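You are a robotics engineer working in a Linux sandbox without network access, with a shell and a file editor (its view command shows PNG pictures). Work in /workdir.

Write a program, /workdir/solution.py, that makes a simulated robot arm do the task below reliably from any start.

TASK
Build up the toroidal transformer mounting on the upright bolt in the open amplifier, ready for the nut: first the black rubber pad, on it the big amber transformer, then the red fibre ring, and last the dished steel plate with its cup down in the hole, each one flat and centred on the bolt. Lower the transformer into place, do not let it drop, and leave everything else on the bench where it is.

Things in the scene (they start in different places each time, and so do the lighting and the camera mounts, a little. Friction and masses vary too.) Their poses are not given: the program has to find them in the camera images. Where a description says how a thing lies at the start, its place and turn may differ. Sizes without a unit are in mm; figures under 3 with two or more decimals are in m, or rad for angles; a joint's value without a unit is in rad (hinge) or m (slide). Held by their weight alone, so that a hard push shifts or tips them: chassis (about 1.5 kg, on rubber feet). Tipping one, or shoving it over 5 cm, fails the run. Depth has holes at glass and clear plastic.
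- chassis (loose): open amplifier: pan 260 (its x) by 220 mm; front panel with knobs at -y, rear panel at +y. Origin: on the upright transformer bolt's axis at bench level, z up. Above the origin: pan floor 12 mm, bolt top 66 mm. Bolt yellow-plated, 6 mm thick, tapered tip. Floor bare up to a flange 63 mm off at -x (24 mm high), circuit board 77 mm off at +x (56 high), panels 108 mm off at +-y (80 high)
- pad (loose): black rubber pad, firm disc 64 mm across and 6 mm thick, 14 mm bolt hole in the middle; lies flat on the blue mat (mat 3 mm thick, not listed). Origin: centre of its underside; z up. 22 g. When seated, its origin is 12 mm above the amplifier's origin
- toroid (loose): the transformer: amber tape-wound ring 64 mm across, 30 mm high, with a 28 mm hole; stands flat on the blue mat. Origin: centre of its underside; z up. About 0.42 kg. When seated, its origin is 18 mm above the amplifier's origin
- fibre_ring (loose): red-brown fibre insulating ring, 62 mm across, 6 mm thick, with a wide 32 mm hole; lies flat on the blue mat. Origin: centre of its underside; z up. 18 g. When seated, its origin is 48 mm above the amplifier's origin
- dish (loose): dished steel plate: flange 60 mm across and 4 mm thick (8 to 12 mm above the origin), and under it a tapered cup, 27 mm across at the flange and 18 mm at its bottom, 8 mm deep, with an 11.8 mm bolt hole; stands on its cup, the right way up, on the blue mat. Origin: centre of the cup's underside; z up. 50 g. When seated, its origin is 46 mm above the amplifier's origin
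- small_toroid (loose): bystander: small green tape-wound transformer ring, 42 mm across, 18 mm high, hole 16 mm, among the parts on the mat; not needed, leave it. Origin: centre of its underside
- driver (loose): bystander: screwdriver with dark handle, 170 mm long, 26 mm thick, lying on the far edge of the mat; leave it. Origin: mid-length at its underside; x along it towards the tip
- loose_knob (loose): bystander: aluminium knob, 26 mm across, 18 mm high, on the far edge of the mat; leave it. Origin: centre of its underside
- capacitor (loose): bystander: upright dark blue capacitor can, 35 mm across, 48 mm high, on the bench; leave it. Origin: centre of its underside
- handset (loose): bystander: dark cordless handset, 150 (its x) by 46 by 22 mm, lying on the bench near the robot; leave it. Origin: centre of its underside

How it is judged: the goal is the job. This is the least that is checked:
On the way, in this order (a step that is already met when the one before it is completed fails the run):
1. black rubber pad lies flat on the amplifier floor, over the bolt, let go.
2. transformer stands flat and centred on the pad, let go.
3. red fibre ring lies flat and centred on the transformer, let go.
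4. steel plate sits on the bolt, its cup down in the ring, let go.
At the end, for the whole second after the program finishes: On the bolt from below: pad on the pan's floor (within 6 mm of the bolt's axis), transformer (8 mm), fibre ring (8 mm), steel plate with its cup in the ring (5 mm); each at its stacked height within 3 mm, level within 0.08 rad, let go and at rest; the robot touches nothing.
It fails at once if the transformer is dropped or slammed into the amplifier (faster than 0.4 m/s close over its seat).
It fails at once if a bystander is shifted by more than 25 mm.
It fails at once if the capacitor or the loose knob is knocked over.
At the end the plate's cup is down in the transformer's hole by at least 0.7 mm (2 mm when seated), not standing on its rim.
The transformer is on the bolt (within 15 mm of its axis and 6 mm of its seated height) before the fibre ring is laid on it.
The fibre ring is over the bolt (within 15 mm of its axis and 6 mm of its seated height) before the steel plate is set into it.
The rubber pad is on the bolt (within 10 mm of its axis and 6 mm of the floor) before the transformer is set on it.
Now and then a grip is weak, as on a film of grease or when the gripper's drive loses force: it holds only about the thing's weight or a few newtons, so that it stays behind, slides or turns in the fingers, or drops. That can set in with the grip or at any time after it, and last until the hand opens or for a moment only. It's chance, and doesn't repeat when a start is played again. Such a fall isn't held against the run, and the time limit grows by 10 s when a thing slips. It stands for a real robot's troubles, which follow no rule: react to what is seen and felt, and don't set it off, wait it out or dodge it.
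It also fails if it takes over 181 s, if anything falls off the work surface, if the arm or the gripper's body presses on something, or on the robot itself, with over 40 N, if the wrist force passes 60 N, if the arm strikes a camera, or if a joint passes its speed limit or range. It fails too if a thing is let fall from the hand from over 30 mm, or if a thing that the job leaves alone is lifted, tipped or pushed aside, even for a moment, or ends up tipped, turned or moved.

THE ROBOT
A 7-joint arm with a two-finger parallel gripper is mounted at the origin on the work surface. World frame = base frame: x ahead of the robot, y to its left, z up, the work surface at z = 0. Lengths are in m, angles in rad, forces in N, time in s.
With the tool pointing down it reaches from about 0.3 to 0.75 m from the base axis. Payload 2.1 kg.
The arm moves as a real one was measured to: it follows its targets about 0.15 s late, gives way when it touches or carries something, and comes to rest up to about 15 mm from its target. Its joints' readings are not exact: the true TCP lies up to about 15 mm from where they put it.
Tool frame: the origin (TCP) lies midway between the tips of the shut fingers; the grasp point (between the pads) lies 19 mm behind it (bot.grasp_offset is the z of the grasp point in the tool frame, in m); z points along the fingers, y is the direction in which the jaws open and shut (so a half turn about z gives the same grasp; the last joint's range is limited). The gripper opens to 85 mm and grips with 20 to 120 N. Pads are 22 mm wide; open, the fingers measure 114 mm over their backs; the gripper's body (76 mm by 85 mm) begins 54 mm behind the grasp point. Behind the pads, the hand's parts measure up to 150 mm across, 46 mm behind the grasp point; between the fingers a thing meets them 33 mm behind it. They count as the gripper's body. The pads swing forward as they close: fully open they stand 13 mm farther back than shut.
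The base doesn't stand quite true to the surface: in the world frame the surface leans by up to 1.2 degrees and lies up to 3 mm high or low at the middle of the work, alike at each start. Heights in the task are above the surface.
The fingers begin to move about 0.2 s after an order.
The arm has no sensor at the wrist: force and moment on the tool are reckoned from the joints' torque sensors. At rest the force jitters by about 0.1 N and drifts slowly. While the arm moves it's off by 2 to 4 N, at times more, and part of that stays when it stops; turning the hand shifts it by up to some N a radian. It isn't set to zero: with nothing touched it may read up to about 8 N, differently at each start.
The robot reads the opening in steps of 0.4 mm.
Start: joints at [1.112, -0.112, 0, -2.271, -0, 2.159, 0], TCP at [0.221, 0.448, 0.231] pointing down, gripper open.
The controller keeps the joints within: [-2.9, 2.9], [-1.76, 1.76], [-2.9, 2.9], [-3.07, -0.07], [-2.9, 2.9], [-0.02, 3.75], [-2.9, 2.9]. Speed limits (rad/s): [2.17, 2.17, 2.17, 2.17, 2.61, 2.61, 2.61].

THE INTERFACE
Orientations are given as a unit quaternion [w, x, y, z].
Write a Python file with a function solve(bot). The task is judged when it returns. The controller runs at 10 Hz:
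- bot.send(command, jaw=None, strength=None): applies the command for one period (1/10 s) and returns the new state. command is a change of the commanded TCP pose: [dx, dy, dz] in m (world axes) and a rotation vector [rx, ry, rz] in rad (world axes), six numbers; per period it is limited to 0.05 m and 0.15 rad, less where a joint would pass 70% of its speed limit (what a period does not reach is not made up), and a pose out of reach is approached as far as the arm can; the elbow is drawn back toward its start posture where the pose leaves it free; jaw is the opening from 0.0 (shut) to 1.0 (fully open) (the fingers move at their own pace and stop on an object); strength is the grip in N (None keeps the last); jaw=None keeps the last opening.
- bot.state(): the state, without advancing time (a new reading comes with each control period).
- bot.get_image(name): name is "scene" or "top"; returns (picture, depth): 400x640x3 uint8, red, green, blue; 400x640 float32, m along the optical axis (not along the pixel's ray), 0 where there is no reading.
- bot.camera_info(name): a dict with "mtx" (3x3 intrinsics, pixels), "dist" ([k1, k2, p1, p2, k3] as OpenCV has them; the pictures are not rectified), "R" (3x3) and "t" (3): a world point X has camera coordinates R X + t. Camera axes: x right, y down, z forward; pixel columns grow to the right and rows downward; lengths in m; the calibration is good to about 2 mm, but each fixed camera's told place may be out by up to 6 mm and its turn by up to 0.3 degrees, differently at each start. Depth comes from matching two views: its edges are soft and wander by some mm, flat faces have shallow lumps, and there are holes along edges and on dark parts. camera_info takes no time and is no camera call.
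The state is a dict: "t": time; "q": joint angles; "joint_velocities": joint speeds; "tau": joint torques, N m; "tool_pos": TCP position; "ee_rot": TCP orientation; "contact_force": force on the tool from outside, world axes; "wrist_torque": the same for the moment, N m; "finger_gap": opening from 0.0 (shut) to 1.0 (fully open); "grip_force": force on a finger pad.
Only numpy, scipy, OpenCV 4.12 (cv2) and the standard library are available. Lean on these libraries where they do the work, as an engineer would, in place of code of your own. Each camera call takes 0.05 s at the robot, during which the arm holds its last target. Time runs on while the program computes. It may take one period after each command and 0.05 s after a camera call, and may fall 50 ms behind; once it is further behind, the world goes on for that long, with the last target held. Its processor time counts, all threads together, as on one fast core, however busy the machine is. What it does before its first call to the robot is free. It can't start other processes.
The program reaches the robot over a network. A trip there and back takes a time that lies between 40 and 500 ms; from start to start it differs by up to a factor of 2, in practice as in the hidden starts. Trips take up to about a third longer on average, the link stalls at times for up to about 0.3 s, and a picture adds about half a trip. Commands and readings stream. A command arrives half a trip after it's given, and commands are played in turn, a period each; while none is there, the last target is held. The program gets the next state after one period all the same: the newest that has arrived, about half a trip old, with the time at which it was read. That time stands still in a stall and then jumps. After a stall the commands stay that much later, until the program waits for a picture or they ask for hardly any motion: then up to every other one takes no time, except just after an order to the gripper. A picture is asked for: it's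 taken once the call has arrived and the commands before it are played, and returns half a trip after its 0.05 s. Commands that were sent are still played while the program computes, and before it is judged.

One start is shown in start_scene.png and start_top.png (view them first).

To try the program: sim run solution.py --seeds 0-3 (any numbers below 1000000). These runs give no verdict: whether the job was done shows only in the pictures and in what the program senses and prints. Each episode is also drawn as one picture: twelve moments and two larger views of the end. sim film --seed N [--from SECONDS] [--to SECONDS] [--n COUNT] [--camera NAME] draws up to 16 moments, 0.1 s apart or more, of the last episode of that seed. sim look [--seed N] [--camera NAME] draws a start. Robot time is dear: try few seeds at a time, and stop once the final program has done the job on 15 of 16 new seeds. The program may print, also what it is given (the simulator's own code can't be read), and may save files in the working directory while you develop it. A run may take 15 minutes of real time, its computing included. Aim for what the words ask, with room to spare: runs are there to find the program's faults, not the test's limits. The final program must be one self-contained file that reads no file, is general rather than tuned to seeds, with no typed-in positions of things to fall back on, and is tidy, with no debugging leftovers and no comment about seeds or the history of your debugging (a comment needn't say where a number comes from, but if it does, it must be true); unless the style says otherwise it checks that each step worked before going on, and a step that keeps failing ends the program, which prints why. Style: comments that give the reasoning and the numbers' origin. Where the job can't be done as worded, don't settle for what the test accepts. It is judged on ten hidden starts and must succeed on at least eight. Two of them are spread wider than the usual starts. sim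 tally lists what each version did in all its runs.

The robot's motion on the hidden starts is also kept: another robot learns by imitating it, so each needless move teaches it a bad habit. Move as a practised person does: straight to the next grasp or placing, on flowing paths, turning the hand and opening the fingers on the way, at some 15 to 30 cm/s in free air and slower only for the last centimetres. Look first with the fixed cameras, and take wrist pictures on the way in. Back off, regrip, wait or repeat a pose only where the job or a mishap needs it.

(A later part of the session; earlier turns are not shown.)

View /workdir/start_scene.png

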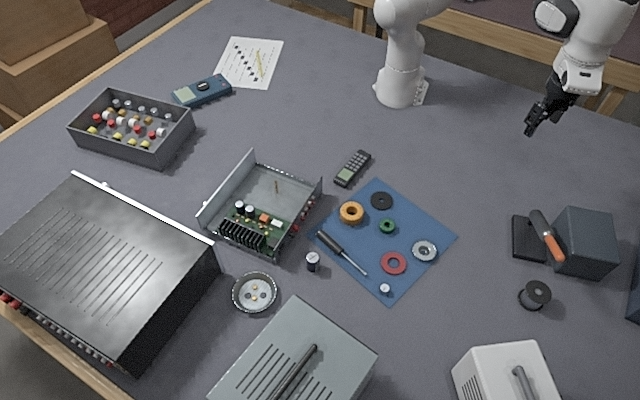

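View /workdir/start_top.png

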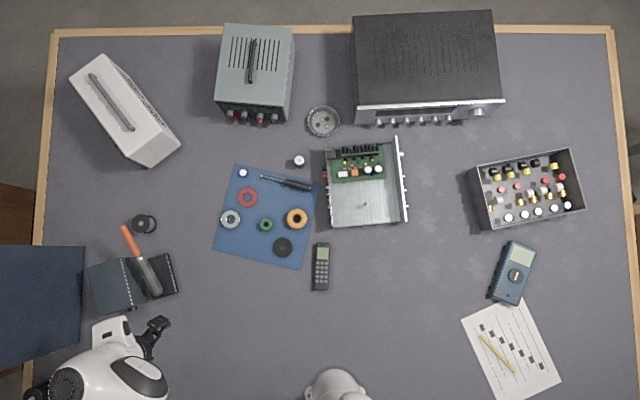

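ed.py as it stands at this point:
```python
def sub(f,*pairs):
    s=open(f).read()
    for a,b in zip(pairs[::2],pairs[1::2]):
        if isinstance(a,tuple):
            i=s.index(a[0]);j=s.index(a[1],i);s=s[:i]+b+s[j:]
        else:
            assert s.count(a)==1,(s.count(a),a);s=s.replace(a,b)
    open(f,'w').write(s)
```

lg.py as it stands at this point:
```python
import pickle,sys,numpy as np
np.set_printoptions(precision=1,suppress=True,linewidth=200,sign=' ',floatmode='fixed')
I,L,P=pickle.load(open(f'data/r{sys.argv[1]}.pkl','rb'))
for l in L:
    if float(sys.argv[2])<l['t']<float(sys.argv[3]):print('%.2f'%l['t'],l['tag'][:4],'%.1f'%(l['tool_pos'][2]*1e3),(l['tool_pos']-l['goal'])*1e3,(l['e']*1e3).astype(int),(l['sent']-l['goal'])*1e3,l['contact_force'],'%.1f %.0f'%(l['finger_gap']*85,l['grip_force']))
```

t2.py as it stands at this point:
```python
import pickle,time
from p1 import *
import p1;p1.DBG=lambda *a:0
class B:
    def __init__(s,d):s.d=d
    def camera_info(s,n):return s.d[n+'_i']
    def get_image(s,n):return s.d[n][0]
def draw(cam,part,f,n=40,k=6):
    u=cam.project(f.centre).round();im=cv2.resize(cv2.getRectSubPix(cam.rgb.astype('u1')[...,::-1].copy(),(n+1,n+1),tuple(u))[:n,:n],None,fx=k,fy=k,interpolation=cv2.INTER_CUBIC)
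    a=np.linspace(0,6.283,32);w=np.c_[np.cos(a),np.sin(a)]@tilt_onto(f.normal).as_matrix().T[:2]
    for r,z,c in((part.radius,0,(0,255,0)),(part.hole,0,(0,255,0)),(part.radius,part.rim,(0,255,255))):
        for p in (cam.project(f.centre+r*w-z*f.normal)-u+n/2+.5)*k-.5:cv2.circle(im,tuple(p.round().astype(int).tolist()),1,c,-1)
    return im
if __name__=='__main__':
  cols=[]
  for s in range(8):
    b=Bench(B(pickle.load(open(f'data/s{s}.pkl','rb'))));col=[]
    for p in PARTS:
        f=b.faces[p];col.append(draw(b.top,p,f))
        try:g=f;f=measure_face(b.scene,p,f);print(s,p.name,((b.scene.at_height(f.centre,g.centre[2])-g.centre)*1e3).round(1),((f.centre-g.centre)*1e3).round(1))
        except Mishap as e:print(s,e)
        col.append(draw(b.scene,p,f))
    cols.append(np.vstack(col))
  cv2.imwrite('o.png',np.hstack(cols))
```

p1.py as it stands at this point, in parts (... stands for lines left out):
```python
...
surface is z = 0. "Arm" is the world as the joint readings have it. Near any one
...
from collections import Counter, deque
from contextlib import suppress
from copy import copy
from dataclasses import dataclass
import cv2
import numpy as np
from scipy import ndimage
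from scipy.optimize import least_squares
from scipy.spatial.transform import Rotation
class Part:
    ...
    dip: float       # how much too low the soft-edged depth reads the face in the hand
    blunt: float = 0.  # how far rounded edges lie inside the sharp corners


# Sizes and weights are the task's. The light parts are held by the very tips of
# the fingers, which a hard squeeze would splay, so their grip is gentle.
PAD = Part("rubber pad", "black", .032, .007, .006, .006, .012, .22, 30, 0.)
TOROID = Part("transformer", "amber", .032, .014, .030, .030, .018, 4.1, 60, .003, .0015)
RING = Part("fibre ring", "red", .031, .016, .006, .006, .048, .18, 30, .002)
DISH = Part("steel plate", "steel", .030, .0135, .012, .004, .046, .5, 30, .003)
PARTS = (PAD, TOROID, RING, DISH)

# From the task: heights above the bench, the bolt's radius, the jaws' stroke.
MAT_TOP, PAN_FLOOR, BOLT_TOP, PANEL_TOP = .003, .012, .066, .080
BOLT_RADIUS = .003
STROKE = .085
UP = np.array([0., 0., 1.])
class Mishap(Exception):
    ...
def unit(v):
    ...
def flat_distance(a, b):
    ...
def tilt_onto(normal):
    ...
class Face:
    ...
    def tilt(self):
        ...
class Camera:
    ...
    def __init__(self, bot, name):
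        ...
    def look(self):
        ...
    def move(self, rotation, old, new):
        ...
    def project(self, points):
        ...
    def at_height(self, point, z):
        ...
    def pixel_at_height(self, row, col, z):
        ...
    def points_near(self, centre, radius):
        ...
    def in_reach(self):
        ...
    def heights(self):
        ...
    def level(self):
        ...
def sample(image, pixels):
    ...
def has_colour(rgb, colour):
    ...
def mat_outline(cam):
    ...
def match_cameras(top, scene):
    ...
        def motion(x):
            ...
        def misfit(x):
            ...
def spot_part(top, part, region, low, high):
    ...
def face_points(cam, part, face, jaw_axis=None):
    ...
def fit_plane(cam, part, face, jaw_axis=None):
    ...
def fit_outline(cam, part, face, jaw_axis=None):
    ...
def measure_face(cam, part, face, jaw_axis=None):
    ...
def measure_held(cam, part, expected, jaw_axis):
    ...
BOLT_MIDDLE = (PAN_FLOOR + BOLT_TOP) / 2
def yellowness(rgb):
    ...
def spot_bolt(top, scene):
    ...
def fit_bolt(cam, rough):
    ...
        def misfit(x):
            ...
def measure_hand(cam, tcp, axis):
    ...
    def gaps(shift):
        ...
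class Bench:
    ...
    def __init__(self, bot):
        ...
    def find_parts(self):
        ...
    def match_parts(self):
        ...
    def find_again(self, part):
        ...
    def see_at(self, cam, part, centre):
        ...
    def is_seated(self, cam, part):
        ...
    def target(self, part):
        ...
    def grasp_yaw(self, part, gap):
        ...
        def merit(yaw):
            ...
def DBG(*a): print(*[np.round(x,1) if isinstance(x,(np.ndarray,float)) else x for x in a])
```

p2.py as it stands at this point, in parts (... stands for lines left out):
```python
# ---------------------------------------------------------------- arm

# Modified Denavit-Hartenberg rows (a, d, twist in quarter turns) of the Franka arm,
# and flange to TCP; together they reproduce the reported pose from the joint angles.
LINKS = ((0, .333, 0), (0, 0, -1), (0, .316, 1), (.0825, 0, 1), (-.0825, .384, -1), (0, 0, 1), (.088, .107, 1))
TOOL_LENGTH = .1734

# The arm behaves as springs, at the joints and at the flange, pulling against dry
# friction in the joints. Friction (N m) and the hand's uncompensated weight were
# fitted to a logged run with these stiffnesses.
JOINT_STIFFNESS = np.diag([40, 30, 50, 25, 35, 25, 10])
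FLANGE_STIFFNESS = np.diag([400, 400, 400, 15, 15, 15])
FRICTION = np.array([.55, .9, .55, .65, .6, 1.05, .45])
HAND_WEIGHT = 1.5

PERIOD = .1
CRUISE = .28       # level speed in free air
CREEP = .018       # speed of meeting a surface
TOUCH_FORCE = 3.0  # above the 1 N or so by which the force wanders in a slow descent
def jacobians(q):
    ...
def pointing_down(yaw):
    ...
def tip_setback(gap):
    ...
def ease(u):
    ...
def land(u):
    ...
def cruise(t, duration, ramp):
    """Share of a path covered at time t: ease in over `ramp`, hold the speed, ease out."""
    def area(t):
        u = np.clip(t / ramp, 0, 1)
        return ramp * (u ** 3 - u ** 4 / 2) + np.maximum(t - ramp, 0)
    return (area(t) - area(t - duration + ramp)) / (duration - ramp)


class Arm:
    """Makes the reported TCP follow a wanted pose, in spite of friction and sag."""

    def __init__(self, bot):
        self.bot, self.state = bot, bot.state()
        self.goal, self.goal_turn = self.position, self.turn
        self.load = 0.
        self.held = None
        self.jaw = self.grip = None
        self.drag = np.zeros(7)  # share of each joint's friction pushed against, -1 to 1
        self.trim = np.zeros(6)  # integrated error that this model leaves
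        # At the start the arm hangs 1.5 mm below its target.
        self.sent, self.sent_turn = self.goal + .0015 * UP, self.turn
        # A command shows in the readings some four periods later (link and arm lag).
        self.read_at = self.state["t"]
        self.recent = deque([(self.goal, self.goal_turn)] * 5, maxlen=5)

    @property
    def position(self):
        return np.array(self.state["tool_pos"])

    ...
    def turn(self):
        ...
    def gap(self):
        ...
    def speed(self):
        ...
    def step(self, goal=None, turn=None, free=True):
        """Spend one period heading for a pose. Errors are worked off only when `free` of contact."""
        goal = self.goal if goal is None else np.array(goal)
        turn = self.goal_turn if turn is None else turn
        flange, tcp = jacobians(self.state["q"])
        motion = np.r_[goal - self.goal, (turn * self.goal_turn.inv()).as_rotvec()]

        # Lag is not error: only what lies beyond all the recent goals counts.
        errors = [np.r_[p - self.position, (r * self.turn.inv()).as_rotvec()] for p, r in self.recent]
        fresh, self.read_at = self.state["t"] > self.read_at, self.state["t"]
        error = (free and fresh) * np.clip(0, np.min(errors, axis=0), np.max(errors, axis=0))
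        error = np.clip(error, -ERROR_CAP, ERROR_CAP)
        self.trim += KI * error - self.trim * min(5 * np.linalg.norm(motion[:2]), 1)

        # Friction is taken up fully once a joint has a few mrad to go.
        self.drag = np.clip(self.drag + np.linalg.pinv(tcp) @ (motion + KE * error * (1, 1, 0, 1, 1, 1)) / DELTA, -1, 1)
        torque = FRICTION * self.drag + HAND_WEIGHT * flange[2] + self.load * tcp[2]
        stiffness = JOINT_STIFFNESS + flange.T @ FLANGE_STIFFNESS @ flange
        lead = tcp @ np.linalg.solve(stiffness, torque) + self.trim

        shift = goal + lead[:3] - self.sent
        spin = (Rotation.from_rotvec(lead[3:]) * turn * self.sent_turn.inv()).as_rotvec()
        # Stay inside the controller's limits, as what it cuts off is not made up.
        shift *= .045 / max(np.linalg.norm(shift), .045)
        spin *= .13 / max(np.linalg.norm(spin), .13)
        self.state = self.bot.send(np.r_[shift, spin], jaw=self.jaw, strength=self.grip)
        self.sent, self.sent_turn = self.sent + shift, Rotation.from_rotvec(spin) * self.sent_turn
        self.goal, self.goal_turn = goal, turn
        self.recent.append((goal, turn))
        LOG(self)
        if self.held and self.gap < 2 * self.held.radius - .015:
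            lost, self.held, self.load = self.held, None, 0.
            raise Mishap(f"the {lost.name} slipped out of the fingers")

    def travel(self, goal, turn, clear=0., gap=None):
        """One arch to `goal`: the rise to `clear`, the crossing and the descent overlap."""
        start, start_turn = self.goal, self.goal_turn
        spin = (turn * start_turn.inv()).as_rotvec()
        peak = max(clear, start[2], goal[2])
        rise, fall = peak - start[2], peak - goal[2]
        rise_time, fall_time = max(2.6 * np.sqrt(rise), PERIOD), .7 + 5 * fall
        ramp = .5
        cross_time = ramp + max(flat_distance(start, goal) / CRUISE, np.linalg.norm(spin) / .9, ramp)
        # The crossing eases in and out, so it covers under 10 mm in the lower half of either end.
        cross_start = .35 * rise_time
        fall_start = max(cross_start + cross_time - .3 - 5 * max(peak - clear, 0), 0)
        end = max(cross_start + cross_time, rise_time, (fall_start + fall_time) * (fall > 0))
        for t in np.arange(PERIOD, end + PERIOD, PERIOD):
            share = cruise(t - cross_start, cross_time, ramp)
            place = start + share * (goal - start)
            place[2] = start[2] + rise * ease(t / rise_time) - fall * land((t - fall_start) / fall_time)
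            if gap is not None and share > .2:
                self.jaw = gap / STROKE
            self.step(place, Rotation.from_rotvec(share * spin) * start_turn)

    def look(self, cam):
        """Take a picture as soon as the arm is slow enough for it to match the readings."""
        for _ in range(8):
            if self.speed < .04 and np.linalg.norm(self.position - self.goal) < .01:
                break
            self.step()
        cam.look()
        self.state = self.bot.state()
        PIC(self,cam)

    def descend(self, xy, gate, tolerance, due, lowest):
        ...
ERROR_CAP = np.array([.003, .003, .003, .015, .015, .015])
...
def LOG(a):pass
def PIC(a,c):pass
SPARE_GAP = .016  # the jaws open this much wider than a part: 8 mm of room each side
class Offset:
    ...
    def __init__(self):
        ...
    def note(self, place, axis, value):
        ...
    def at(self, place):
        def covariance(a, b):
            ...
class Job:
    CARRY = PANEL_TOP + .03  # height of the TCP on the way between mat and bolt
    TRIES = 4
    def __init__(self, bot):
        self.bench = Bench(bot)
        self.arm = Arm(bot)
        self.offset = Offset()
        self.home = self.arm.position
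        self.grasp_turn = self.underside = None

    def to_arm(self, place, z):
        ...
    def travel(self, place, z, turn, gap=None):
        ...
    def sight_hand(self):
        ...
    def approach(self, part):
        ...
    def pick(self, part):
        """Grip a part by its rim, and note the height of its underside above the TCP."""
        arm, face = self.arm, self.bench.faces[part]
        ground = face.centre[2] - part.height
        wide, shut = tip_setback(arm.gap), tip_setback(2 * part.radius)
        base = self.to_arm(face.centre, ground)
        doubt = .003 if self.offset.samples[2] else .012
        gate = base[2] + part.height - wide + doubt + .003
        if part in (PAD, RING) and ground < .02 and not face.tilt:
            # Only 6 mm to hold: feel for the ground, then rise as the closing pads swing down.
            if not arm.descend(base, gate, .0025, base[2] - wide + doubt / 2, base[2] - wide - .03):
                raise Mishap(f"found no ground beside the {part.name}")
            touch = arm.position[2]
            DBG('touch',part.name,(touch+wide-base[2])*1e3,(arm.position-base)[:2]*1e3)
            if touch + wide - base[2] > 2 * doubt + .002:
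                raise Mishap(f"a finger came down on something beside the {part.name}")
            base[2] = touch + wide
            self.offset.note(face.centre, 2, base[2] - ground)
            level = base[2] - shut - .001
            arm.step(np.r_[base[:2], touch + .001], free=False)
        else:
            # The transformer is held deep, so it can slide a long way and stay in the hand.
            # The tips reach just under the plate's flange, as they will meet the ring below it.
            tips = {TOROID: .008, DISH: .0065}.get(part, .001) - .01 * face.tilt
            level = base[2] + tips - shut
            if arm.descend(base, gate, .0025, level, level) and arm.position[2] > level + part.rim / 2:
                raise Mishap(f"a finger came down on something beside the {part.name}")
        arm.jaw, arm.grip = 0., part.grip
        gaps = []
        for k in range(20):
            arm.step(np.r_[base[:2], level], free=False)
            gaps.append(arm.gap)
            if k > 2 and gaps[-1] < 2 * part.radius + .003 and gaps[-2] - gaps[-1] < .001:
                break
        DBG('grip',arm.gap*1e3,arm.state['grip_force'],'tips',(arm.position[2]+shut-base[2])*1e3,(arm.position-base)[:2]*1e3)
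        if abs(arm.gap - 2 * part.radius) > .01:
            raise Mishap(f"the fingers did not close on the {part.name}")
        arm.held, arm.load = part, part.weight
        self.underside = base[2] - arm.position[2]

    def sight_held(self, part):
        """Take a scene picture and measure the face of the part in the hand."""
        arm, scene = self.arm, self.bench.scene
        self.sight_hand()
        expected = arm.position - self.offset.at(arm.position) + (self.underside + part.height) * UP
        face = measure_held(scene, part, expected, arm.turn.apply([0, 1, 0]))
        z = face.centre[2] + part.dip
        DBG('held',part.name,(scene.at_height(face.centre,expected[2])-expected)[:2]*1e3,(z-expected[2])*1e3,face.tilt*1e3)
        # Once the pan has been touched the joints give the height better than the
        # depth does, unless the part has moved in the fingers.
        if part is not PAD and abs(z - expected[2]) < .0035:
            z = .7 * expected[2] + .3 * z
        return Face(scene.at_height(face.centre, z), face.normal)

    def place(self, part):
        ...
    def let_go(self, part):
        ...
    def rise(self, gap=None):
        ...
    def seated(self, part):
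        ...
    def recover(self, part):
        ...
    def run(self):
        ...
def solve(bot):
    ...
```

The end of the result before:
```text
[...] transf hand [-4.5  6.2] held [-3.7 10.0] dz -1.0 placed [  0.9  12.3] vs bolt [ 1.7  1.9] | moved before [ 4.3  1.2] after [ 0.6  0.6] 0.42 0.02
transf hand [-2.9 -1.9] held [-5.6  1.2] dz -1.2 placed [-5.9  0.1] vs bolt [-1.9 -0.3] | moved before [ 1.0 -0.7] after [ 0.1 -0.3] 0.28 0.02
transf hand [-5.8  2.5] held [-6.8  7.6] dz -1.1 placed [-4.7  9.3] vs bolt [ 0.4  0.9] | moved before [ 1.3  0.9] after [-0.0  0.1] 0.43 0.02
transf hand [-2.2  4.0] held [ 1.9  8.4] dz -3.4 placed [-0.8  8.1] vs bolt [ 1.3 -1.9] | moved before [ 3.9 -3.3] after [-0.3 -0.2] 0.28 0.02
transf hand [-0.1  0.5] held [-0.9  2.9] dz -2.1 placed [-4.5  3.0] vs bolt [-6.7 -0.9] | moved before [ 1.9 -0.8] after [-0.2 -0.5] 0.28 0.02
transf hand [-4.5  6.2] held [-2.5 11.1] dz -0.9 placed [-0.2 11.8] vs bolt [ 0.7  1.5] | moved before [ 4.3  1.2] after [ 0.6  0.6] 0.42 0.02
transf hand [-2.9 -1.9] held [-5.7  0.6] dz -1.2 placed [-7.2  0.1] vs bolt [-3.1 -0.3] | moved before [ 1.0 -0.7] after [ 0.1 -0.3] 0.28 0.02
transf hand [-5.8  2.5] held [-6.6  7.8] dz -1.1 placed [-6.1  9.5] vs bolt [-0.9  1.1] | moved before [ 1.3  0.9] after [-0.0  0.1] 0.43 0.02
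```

```bash
cd /workdir; cat > e8.py <<'E'
from ed import sub
sub('p1.py','60, .003, .0015)','60, .002, .001)','30, 0.)','30, .0005)','30, .002)','30, .0015)','30, .003)','30, .002)')
sub('p2.py',
'# The arm behaves as springs','''# True minus reported joint angles, and the turn that levels the bench. Both were
# fitted to camera sightings and touches of the hand, and were alike at each start.
JOINT_OFFSETS = np.array([.0049, .0075, 0, -.0049, .020, -.0036, 0])
BASE_LEAN = Rotation.from_rotvec([.0043, -.0051, 0])
BASE_HEIGHT = -.0035

# The arm behaves as springs''',
'[.55, .9, .55, .65','[.48, .85, .48, .62',
'        self.bot, self.state = bot, bot.state()\n','        self.bot = bot\n        self.read(bot.state())\n',
'self.sent, self.sent_turn = self.goal + .0015 * UP, self.turn','self.sent = self.goal - self.misreading[:3] + .0015 * UP\n        self.sent_turn = Rotation.from_rotvec(-self.misreading[3:]) * self.turn',
('    @property\n    def position','    def step'),'''    def read(self, state):
        """Take in a state, with the pose corrected by the calibration."""
        self.state, self.gap = state, state["finger_gap"] * STROKE
        self.jacobians = _, tcp = jacobians(state["q"])
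        self.speed = np.linalg.norm(tcp[:3] @ state["joint_velocities"])
        told = np.array(state["tool_pos"])
        self.misreading = tcp @ JOINT_OFFSETS + np.r_[np.cross(BASE_LEAN, told) + BASE_HEIGHT * UP, BASE_LEAN]
        self.position = told + self.misreading[:3]
        self.turn = Rotation.from_rotvec(self.misreading[3:]) * Rotation.from_quat(np.roll(state["ee_rot"], -1))

''','BASE_LEAN = Rotation.from_rotvec(','BASE_LEAN = np.array(',
'flange, tcp = jacobians(self.state["q"])','flange, tcp = self.jacobians',
'torque) + self.trim','torque) + self.trim - self.misreading',
'self.state = self.bot.send(np.r_[shift, spin], jaw=self.jaw, strength=self.grip)','self.read(self.bot.send(np.r_[shift, spin], jaw=self.jaw, strength=self.grip))',
'self.state = self.bot.state()','self.read(self.bot.state())',
('        gaps = []','        DBG(\'grip\''),'''        for _ in range(20):
            before, read_at = arm.gap, arm.state["t"]
            arm.step(np.r_[base[:2], level], free=False)
            stopped = arm.state["t"] > read_at and before - arm.gap < .001
            if arm.gap < 2 * part.radius + .003 and (stopped or arm.state["grip_force"] > .8 * part.grip):
                break
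''',
'            level = base[2] + tips - shut\n','            level = base[2] + tips - shut + .002  # a slow descent was measured to end 2 mm low\n',
'        self.underside = base[2] - arm.position[2]\n','''        self.underside = base[2] - arm.position[2]
        # The closing jaws centre it along their axis, but not across.
        self.forward = (base - arm.position) @ arm.turn.apply([1, 0, 0])
''',
'and note the height of its underside above the TCP.','and note where it sits in the hand.',
'self.grasp_turn = self.underside = None','self.grasp_turn = None\n        self.underside = self.forward = 0.  # the held part\'s origin from the TCP: up, and along tool x',
('        expected = arm.position - self.offset','    def place'),'''        expected = (arm.position - self.offset.at(arm.position)
                    + arm.turn.apply([self.forward, 0, -self.underside - part.height]))
        face = measure_held(scene, part, expected, arm.turn.apply([0, 1, 0]))
        seen = scene.at_height(face.centre, face.centre[2] + part.dip)
        DBG('held',part.name,(scene.at_height(face.centre,expected[2])-expected)[:2]*1e3,(seen[2]-expected[2])*1e3,face.tilt*1e3)
        if face.tilt or abs(seen[2] - expected[2]) > .0035 or flat_distance(seen, expected) > .007:
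            return Face(seen, face.normal)  # it has moved in the fingers
        # Otherwise joints and picture are each good to a millimetre or two, and are blended.
        seen = scene.at_height(seen, .7 * expected[2] + .3 * seen[2])
        return Face(.65 * seen + .35 * expected, UP)

''',
'rise, fall = peak','rise, fall = peak')
E
python3 e8.py;cat p1.py p2.py dbg.py > dev.py; sim run dev.py --seeds 5-10
```

```text
seed 5: ran (51.93 s, 0.41 s of it while the program computed)
  peaks (forces smoothed over 0.04 s; joint_speed as a share of its limit): {'wrist_N': 15.37, 'joint_speed': 0.44}
  printed:
    match [ 1.4  0.4  0.4  0.2  0.8 -0.6]
    bolt [455.8 210.1  39. ] 4.2 0.4
    hand [ 6.7 -1.9] 539 165 509
    touch rubber pad -0.2 [ 0.6 -1.2]
    grip 62.0 35.0 tips 0.1 [ 1.7 -0.1]
    hand [-0.9 -0.7] 585 151 563
    held rubber pad [ 0.5 -0.1] -0.1 0.0
    move [-0.3  1.6]
    down True [0.8 0.9 0.1] 13.7
    hand [ 0.4 -0.4] 513 155 465
    see scene rubber pad [0.6 0.4] 1.2 0.0 100.0
    grip 62.4 66.3 tips 9.0 [ 2.9 -0.4]
    hand [ 0.2 -0.7] 611 162 580
    held transformer [1.1 1.1] 1.8 0.0
    move [-0.5 -1.3]
    down True [ 0.4 -0.1  0.1] 24.4
    hand [0.5 1.4] 491 145 411
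    see scene transformer [-0.4 -0.4] -0.6 0.0 100.0
    touch fibre ring -0.3 [0.2 1.6]
    grip 60.3 32.4 tips 1.1 [ 1.9 -1.6]
    hand [-0.  -0.2] 598 152 568
    held fibre ring [-1.   0.2] 0.6 0.0
    move [ 0.4 -1. ]
    down True [ 1.9  0.5 -1.4] 36.3
    hand [-0.2 -1.3] 550 165 503
    see scene fibre ring [ 0.6 -1.4] -1.6 0.0 100.0
    grip 57.1 32.1 tips 4.3 [2.6 1.1]
    hand [-0.7  0.2] 596 162 573
    held steel plate [3.8 2.7] 0.6 0.0
    move [-2.8 -1. ]
    down True [0.7 0.1 3.4] 48.3
    see scene steel plate [ 1.4 -0.8] -1.7 0.0 100.0
    The stack is ready for the nut.
    data/r276168.pkl 50.5083
seed 6: ran (53.21 s, 0.43 s of it while the program computed)
  peaks (forces smoothed over 0.04 s; joint_speed as a share of its limit): {'wrist_N': 13.34, 'joint_speed': 0.41}
  printed:
    match [ 1.2  0.   1.  -1.4  1.2 -0.6]
    bolt [ 443.6 -276.6   39. ] 0.5 -1.5
    hand [ 4.8 -0.1] 456 59 435
    touch rubber pad -0.8 [-0.3 -0.3]
    grip 60.6 32.5 tips 1.5 [-0.  -0.2]
    hand [ 3.5 -3.9] 483 141 430
    held rubber pad [-2.9  0.2] 2.0 0.0
    move [-3.9  3. ]
    down True [ 1.2 -1.  -0.2] 13.3
    hand [-0.3 -1.9] 461 52 448
    see scene rubber pad [0.6 1.4] 0.3 0.0 100.0
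    grip 61.0 68.8 tips 7.3 [0.3 2.6]
    hand [-0.8  0.1] 465 116 416
    held transformer [-2.1 -0.1] -0.4 0.0
    move [2.2 1.6]
    down True [-0.6 -0.3  0.7] 26.1
    hand [ 0.6 -2.1] 452 9 434
    see scene transformer [-1.6  2.2] -1.2 0.0 100.0
    touch fibre ring 0.5 [ 0.7 -2. ]
    grip 58.9 32.4 tips 1.0 [ 1.9 -1.2]
    hand [-0.1  0.6] 489 131 440
    held fibre ring [-2.5 -0.5] -0.6 0.0
    move [0.6 1.9]
    down True [-0.4 -0.1 -0.1] 38.6
    hand [-0.6 -0.3] 424 38 402
    see scene fibre ring [-1.2  2.8] -0.3 0.0 100.0
    grip 56.8 31.7 tips 5.7 [-0.1  0.7]
    hand [-0.9  0.4] 454 110 413
    held steel plate [1.6 5.3] -1.4 0.0
    move [-0.4 -1.7]
    down True [-0.  -0.2  3. ] 49.6
    see scene steel plate [-1.6  2.8] -2.0 0.0 100.0
    The stack is ready for the nut.
    data/r136735.pkl 51.7667
seed 7: ran (53.22 s, 0.44 s of it while the program computed)
  peaks (forces smoothed over 0.04 s; joint_speed as a share of its limit): {'wrist_N': 18.79, 'joint_speed': 0.46}
  printed:
    match [ 3.2  1.6  1.6  1.   1.6 -0.4]
    bolt [430.2 232.7  39. ] 1.4 -0.0
    hand [-3.9  3.5] 515 151 490
    touch rubber pad -0.9 [ 3.7 -0.8]
    grip 60.6 32.5 tips 1.6 [ 3.  -1.4]
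    hand [-0.2 -0.6] 632 157 583
    held rubber pad [0.9 0.6] 1.4 0.0
    move [ 1.  -0.5]
    down True [-0.7 -0.6 -0.6] 12.8
    hand [ 0.  -2.2] 505 141 444
    see scene rubber pad [1.  0.2] 0.3 0.0 97.7
    grip 62.0 66.0 tips 6.8 [0.6 0.2]
    hand [-0.6  0.5] 622 163 603
    held transformer [1.7 1.4] 1.0 0.0
    move [-1.9 -4. ]
    down True [1.7 1.  1. ] 25.6
    hand [-0.9 -1.2] 603 169 558
    see scene transformer [1.2 0.2] -1.9 0.0 100.0
    touch fibre ring 0.3 [-0.6  1.5]
    grip 59.9 32.4 tips 1.1 [ 0.8 -3.6]
    hand [-0.6  1.1] 637 163 605
    held fibre ring [ 1.7 -0.7] 0.5 0.0
    move [-2.5  1. ]
    down True [1.3 1.6 0.2] 36.6
    hand [-1.2 -0.4] 589 175 554
    see scene fibre ring [-2.   0.8] -1.0 0.0 100.0
    grip 57.1 31.9 tips 5.5 [2.5 1.9]
    hand [-0.4  0.5] 654 171 628
    held steel plate [4.4 1.7] -0.1 0.0
    move [ 0.8 -2.8]
    down True [-0.8  0.9  3.5] 49.3
    see scene steel plate [2.8 2.2] -1.7 0.0 95.7
    The stack is ready for the nut.
    data/r355748.pkl 51.7417
seed 8: ran (59.67 s, 0.52 s of it while the program computed)
  peaks (forces smoothed over 0.04 s; joint_speed as a share of its limit): {'wrist_N': 19.66, 'joint_speed': 0.39}
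  printed:
    match [ 1.2 -0.6  1.4 -1.6  1.  -1.4]
    bolt [ 411.3 -311.1   39. ] -5.7 -10.4
    hand [ 9.2 -2. ] 443 48 405
    touch rubber pad -0.8 [-0.6 -0.2]
    grip 60.6 32.5 tips 1.7 [0.1 1.2]
    hand [ 3.3 -0.8] 477 135 433
    held rubber pad [-4. -2.] 0.5 0.0
    move [-0.8  3.2]
    down True [-0.1 -1.2 -0.8] 13.3
    hand [ 1.5 -0.6] 487 56 460
    see scene rubber pad [1.8 1.4] 1.4 0.0 100.0
    grip 61.7 66.0 tips 6.9 [0.7 0.6]
    hand [-1.6 -1.9] 465 134 420
    held transformer [-1.2 -1.7] -1.3 0.0
    move [1.4 5.2]
    down True [-1.5 -1.   0.4] 26.4
    hand [-0.4 -1.6] 522 10 489
    see scene transformer [1.  3.6] -2.6 0.0 95.1
    touch fibre ring 0.4 [ 2.4 -1. ]
    grip 59.2 32.3 tips 0.7 [ 1.8 -0.9]
    hand [0.4 1. ] 461 131 402
    held fibre ring [-1.  -0.3] -1.1 0.0
    move [1.2 2.6]
    down True [-0.5  0.   0.5] 40.2
    hand [ 0.2 -0.1] 523 59 500
    see scene fibre ring [0.6 4.2] -2.5 0.0 100.0
    grip 57.5 31.9 tips 8.1 [ 1.7 -2.4]
    hand [-1.6 -0.7] 482 144 429
    held steel plate [1.9 1.9] -2.7 0.0
    move [1.4 3.4]
    down True [ 0.4 -1.   1.6] 53.8
    see scene steel plate [0. 3.] -5.8 0.0 100.0
    At 56.6 s: the steel plate is not seen in its seat.
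    see scene steel plate [0. 3.] -3.3 0.0 100.0
    The stack is ready for the nut.
    data/r240346.pkl 58.1333
seed 9: ran (50.97 s, 0.38 s of it while the program computed)
  peaks (forces smoothed over 0.04 s; joint_speed as a share of its limit): {'wrist_N': 16.96, 'joint_speed': 0.46}
  printed:
    match [ 1.4  0.2  0.   0.4  0.4 -0.2]
    bolt [550.2 249.6  39. ] 2.9 1.1
    hand [0.3 2.3] 527 133 494
    touch rubber pad -0.1 [-0.6 -1.6]
    grip 60.6 32.5 tips 1.5 [ 1.3 -0.2]
    hand [-2.   1.5] 622 146 606
    held rubber pad [0.3 0.7] 0.5 0.0
    move [-0.2 -2.7]
    down True [-0.6 -0.1 -1.2] 14.2
    hand [ 0.  -0.9] 568 167 544
    see scene rubber pad [1.2 0.2] -0.7 0.0 100.0
    grip 62.4 66.1 tips 9.1 [1.5 0.6]
    hand [-0.6  0.7] 606 133 587
    held transformer [3.  2.3] 1.1 0.0
    move [-2.9 -2.4]
    down True [-0.5  1.3  0.3] 24.6
    hand [-1.8  0.2] 623 173 577
    see scene transformer [-0.8  0.6] -2.8 0.0 100.0
    touch fibre ring 0.1 [0.8 1.3]
    grip 59.6 32.3 tips 0.9 [ 0.4 -2.4]
    hand [-0.3 -0.1] 614 142 597
    held fibre ring [0.3 0.9] -0.8 0.0
    move [-2.7 -0.8]
    down True [ 0.8  0.7 -0. ] 36.4
    hand [-1.4  0.7] 538 155 505
    see scene fibre ring [-0.2 -0.2] -1.3 0.0 100.0
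    grip 56.8 31.9 tips 8.0 [2.3 0.9]
    hand [ 0.5 -0.4] 621 147 599
    held steel plate [2.5 2.4] -0.1 0.0
    move [-4.2 -1.9]
    down True [0.9 0.7 1. ] 47.3
    see scene steel plate [-0.8 -0.4] -2.7 0.0 100.0
    The stack is ready for the nut.
    data/r382090.pkl 49.5417
seed 10: ran (50.65 s, 0.41 s of it while the program computed)
  peaks (forces smoothed over 0.04 s; joint_speed as a share of its limit): {'wrist_N': 13.99, 'joint_speed': 0.33}
  printed:
    match [1.8 0.8 1.6 0.4 0.6 0.2]
    bolt [ 589.2 -148.3   39. ] 4.7 -0.9
    hand [5.5 7.1] 498 19 460
    touch rubber pad -0.6 [0.5 2.4]
    grip 61.0 32.6 tips 1.4 [-0.6  1.5]
    hand [-0.8  1.5] 602 156 565
    held rubber pad [-0.4 -0.6] -0.1 0.0
    move [-2.6 -0.2]
    down True [-1.1 -1.8 -0.4] 13.7
    hand [-1.3  0.1] 500 58 456
    see scene rubber pad [-0.2  1.6] -0.1 0.0 100.0
    grip 62.7 66.3 tips 9.2 [2.1 0.8]
    hand [-0.1 -0.8] 607 143 572
    held transformer [-5.1  2.5] -0.3 0.0
    move [2.8 0.3]
    down True [1.8 0.1 0.1] 24.8
    hand [ 0.7 -2.2] 564 101 542
    see scene transformer [4.2 0.6] -1.9 0.0 100.0
    touch fibre ring -0.2 [-0.2 -0.4]
    grip 60.3 32.4 tips 1.1 [ 1.6 -3.5]
    hand [ 0.3 -0.3] 611 157 560
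    held fibre ring [-1.  0.] 0.1 0.0
    move [ 1.7 -0.7]
    down True [ 0.3  0.4 -0.5] 36.4
    hand [ 1.7 -4.1] 442 62 411
    see scene fibre ring [-0.   0.6] -1.3 0.0 100.0
    grip 57.1 31.6 tips 8.3 [1.6 1.6]
    hand [-0.  -1.1] 608 151 558
    held steel plate [1.2 1.8] -1.4 0.0
    move [0.4 0.4]
    down True [ 0.6 -0.3  0.9] 46.9
    see scene steel plate [2.6 0.8] -2.4 0.0 100.0
    The stack is ready for the nut.
    data/r774982.pkl 49.2
seed 5 drawn, picture: /workdir/pics/film_20_5.png
seed 6 drawn, picture: /workdir/pics/film_20_6.png
seed 7 drawn, picture: /workdir/pics/film_20_7.png
seed 8 drawn, picture: /workdir/pics/film_20_8.png
seed 9 drawn, picture: /workdir/pics/film_20_9.png
seed 10 drawn, picture: /workdir/pics/film_20_10.png
6 run
```

```bash
cd /workdir; python3 lg.py 774982 39.8 42.3;echo; python3 lg.py 276168 40.3 42.8; python3 t6.py 276168 136735 355748 240346 382090 774982 >/dev/null; cat > t9.py <<'E'
from t2 import *
I,L,P=pickle.load(open('data/r240346.pkl','rb'))
d={n+'_i':I[n] for n in I};d['top']=[P[0][1]];d['scene']=[P[1][1]];b=Bench(B(d));row=[]
for c in(b.top,b.scene):
    u=c.project(b.bolt).round();cr=cv2.getRectSubPix(c.rgb.astype('u1'),(41,41),tuple(u))[:40,:40];y=yellowness(cr.astype(float));y=np.clip((y-np.median(y))*12+60,0,255).astype('u1')
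    for a in(cr[...,::-1],np.dstack([y]*3)):
        a=cv2.resize(a,None,fx=12,fy=12,interpolation=0)
        for X,col in((b.bolt,(0,255,0)),(fit_bolt(c,b.bolt),(0,0,255))):cv2.circle(a,tuple(((c.project(X)-u+20.5)*12).astype(int).tolist()),3,col,-1)
        row.append(a)
cv2.imwrite('o.png',np.vstack([cv2.imread('o.png'),np.hstack(row)]))
E
python3 t9.py
```

View /workdir/o.png

View /workdir/pics/film_20_8.png

```text
39.83 trav 57.9 [ 4.8 -2.8 25.8] [ 3 -7 -6] [ 14.4   0.9   5.7] [ 0.7  3.3  1.2] 76.0 0
39.91 trav 48.8 [ 4.9 -3.0 17.3] [ 5 -6 -7] [10.1 -1.7  7.0] [ 0.7  2.8  1.3] 76.0 0
40.03 trav 40.0 [ 6.4 -1.9  8.6] [ 9 -5 -8] [ 9.8 -0.9  6.8] [-0.3  2.7  0.6] 76.0 0
40.12 trav 37.7 [ 8.4 -0.6  6.3] [ 9 -4 -9] [ 9.6 -0.0  6.7] [ 1.6  2.8  1.2] 76.0 0
40.62 desc 36.7 [ 9.4  1.1  7.3] [ 5 -2 -3] [ 10.7   1.7   6.1] [ 1.5  2.5  1.3] 76.0 0
40.72 desc 36.7 [10.0 -0.4 11.3] [ 4 -2 -3] [ 14.3   4.6   4.8] [ 1.2  2.3  1.5] 76.0 0
40.82 desc 36.7 [10.3 -1.0 15.1] [ 4 -2 -3] [ 14.2   4.7   4.8] [ 1.1  2.4  1.6] 76.0 0
40.92 desc 35.9 [ 9.5 -0.7 17.3] [ 3 -1 -2] [ 14.0   4.6   4.8] [ 1.4  2.2  1.8] 76.0 0
41.02 desc 33.5 [  8.8   1.0  17.1] [ 4 -1  0] [ 13.9   4.7   4.8] [ 1.3  2.6  2.4] 76.0 0
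41.11 desc 29.8 [  8.3   2.6  16.8] [ 6 -2  0] [ 14.1   4.9   4.8] [ 0.9  2.6  2.2] 76.0 0
41.20 desc 25.7 [  7.7   2.9  15.0] [ 7 -2  0] [ 13.9   4.8   4.7] [ 0.2  2.6  2.0] 76.0 0
41.32 desc 21.7 [  7.5   2.6  12.8] [ 7 -1 -1] [ 13.8   4.7   4.7] [ 0.5  2.2  1.9] 76.0 0
41.41 desc 19.5 [  7.5   2.4  12.4] [ 8 -2 -2] [ 13.7   4.5   4.6] [ 0.0  2.0  1.6] 76.0 0
41.49 desc 17.7 [  7.5   2.5  12.4] [ 7 -2 -1] [ 13.7   4.4   4.6] [ 0.4  2.3  1.9] 76.0 0
41.58 desc 15.8 [  7.4   2.6  10.6] [ 7 -2 -1] [ 11.2   2.4   5.5] [ 0.6  2.8  2.0] 76.0 0
41.72 desc 13.3 [ 7.4  2.5  8.1] [ 7 -2 -1] [ 8.6  0.2  6.6] [ 0.5  2.2  1.4] 76.0 0
41.82 pick 11.6 [ 7.4  2.4  6.5] [ 6 -2 -1] [ 8.6  0.3  6.6] [ 0.6  2.6  1.6] 76.0 0
41.90 pick 10.4 [ 7.2  2.1  5.3] [ 4  0 -1] [ 8.6  0.3  6.6] [ 0.7  2.5  1.1] 76.0 0
41.98 pick 9.9 [ 7.3  2.1  4.8] [ 4  0 -1] [ 8.6  0.3  6.6] [ 0.7  2.4  1.2] 76.0 0
42.10 pick 10.1 [ 7.9  2.3  5.0] [ 3 -1  0] [ 8.6  0.3  6.6] [ 0.7  2.2  0.9] 76.0 0
42.22 pick 10.2 [ 8.1  2.3  5.1] [ 2 -2  0] [ 8.6  0.3  6.6] [ 0.8  2.2  1.0] 66.9 0

40.36 look 39.2 [  5.8 -10.6   7.5] [ 5  2  2] [ 6.8 -7.7 10.5] [ 1.4 -2.5  1.2] 76.0 0
40.95 desc 37.2 [ 7.3 -8.0  7.5] [ 10   0   1] [ 5.7 -9.2 10.9] [ 1.2 -2.8  1.2] 76.0 0
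41.05 desc 37.2 [ 7.3 -8.5 11.5] [ 10   0   1] [  5.4 -11.2   9.7] [ 1.2 -2.8  1.2] 76.0 0
41.12 desc 37.1 [ 7.2 -8.5 15.3] [ 10   0   1] [  5.5 -12.4   8.3] [ 1.4 -2.7  1.5] 76.0 0
41.23 desc 36.4 [ 6.6 -8.7 17.6] [ 8  0  1] [  5.5 -12.6   7.8] [ 2.0 -2.4  1.4] 76.0 0
41.34 desc 34.4 [ 4.7 -9.0 17.7] [ 3  4  1] [  5.0 -12.3   8.3] [ 2.3 -2.1  1.3] 76.0 0
41.45 desc 30.7 [ 3.0 -9.1 15.6] [-1  7  2] [  4.4 -11.9   9.3] [ 1.5 -1.8  1.9] 76.0 0
41.55 desc 26.6 [ 2.5 -9.1 14.4] [-4  8  3] [  5.8 -11.1   7.8] [ 2.1 -1.9  0.2] 76.0 0
41.62 desc 24.1 [ 2.6 -9.2 14.0] [-5  8  3] [ 7.2 -9.6  6.9] [ 2.4 -1.5 -0.4] 76.0 0
41.73 desc 22.2 [ 2.6 -9.2 13.9] [-6  8  3] [ 8.1 -8.8  6.2] [ 2.1 -1.9  0.2] 76.0 0
41.83 desc 20.7 [ 2.9 -8.6 14.2] [-3  5  2] [ 8.3 -8.7  5.9] [ 2.0 -2.0  0.5] 76.0 0
41.93 desc 17.8 [ 3.5 -7.6 12.4] [ 0  2  2] [ 8.1 -8.9  5.9] [ 1.7 -1.7  0.6] 76.0 0
42.04 pick 14.1 [ 3.8 -6.8  8.7] [ 6  0  0] [ 8.1 -8.9  5.9] [ 1.7 -1.4 -0.1] 76.0 0
42.15 pick 11.3 [ 3.9 -6.7  5.9] [10 -4 -2] [ 8.1 -8.9  5.9] [ 1.0 -2.1 -0.1] 76.0 0
42.25 pick 9.9 [ 4.0 -6.7  4.5] [13 -6 -3] [ 8.1 -8.9  5.9] [ 1.5 -2.0 -0.1] 76.0 0
42.35 pick 9.8 [ 4.3 -6.6  4.4] [14 -7 -4] [ 8.1 -8.9  6.0] [ 1.1 -2.3  0.2] 72.5 0
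42.45 pick 9.8 [ 4.6 -6.3  4.4] [15 -8 -4] [ 8.1 -8.9  6.0] [-0.5 -1.6  5.9] 58.5 12
42.53 pick 10.4 [ 5.3 -6.4  5.0] [ 15 -10  -4] [ 8.1 -8.9  6.0] [ 0.4 -2.5  1.1] 57.1 32
42.65 trav 10.3 [ 5.3 -6.4  0.9] [ 16 -11  -4] [-2.1 -7.2 14.2] [ 0.4 -2.5  1.4] 57.1 32
42.73 trav 10.3 [  5.2  -6.4 -10.0] [ 16 -11  -4] [-3.8 -6.9 14.8] [ 0.2 -2.4  1.6] 57.1 32
```

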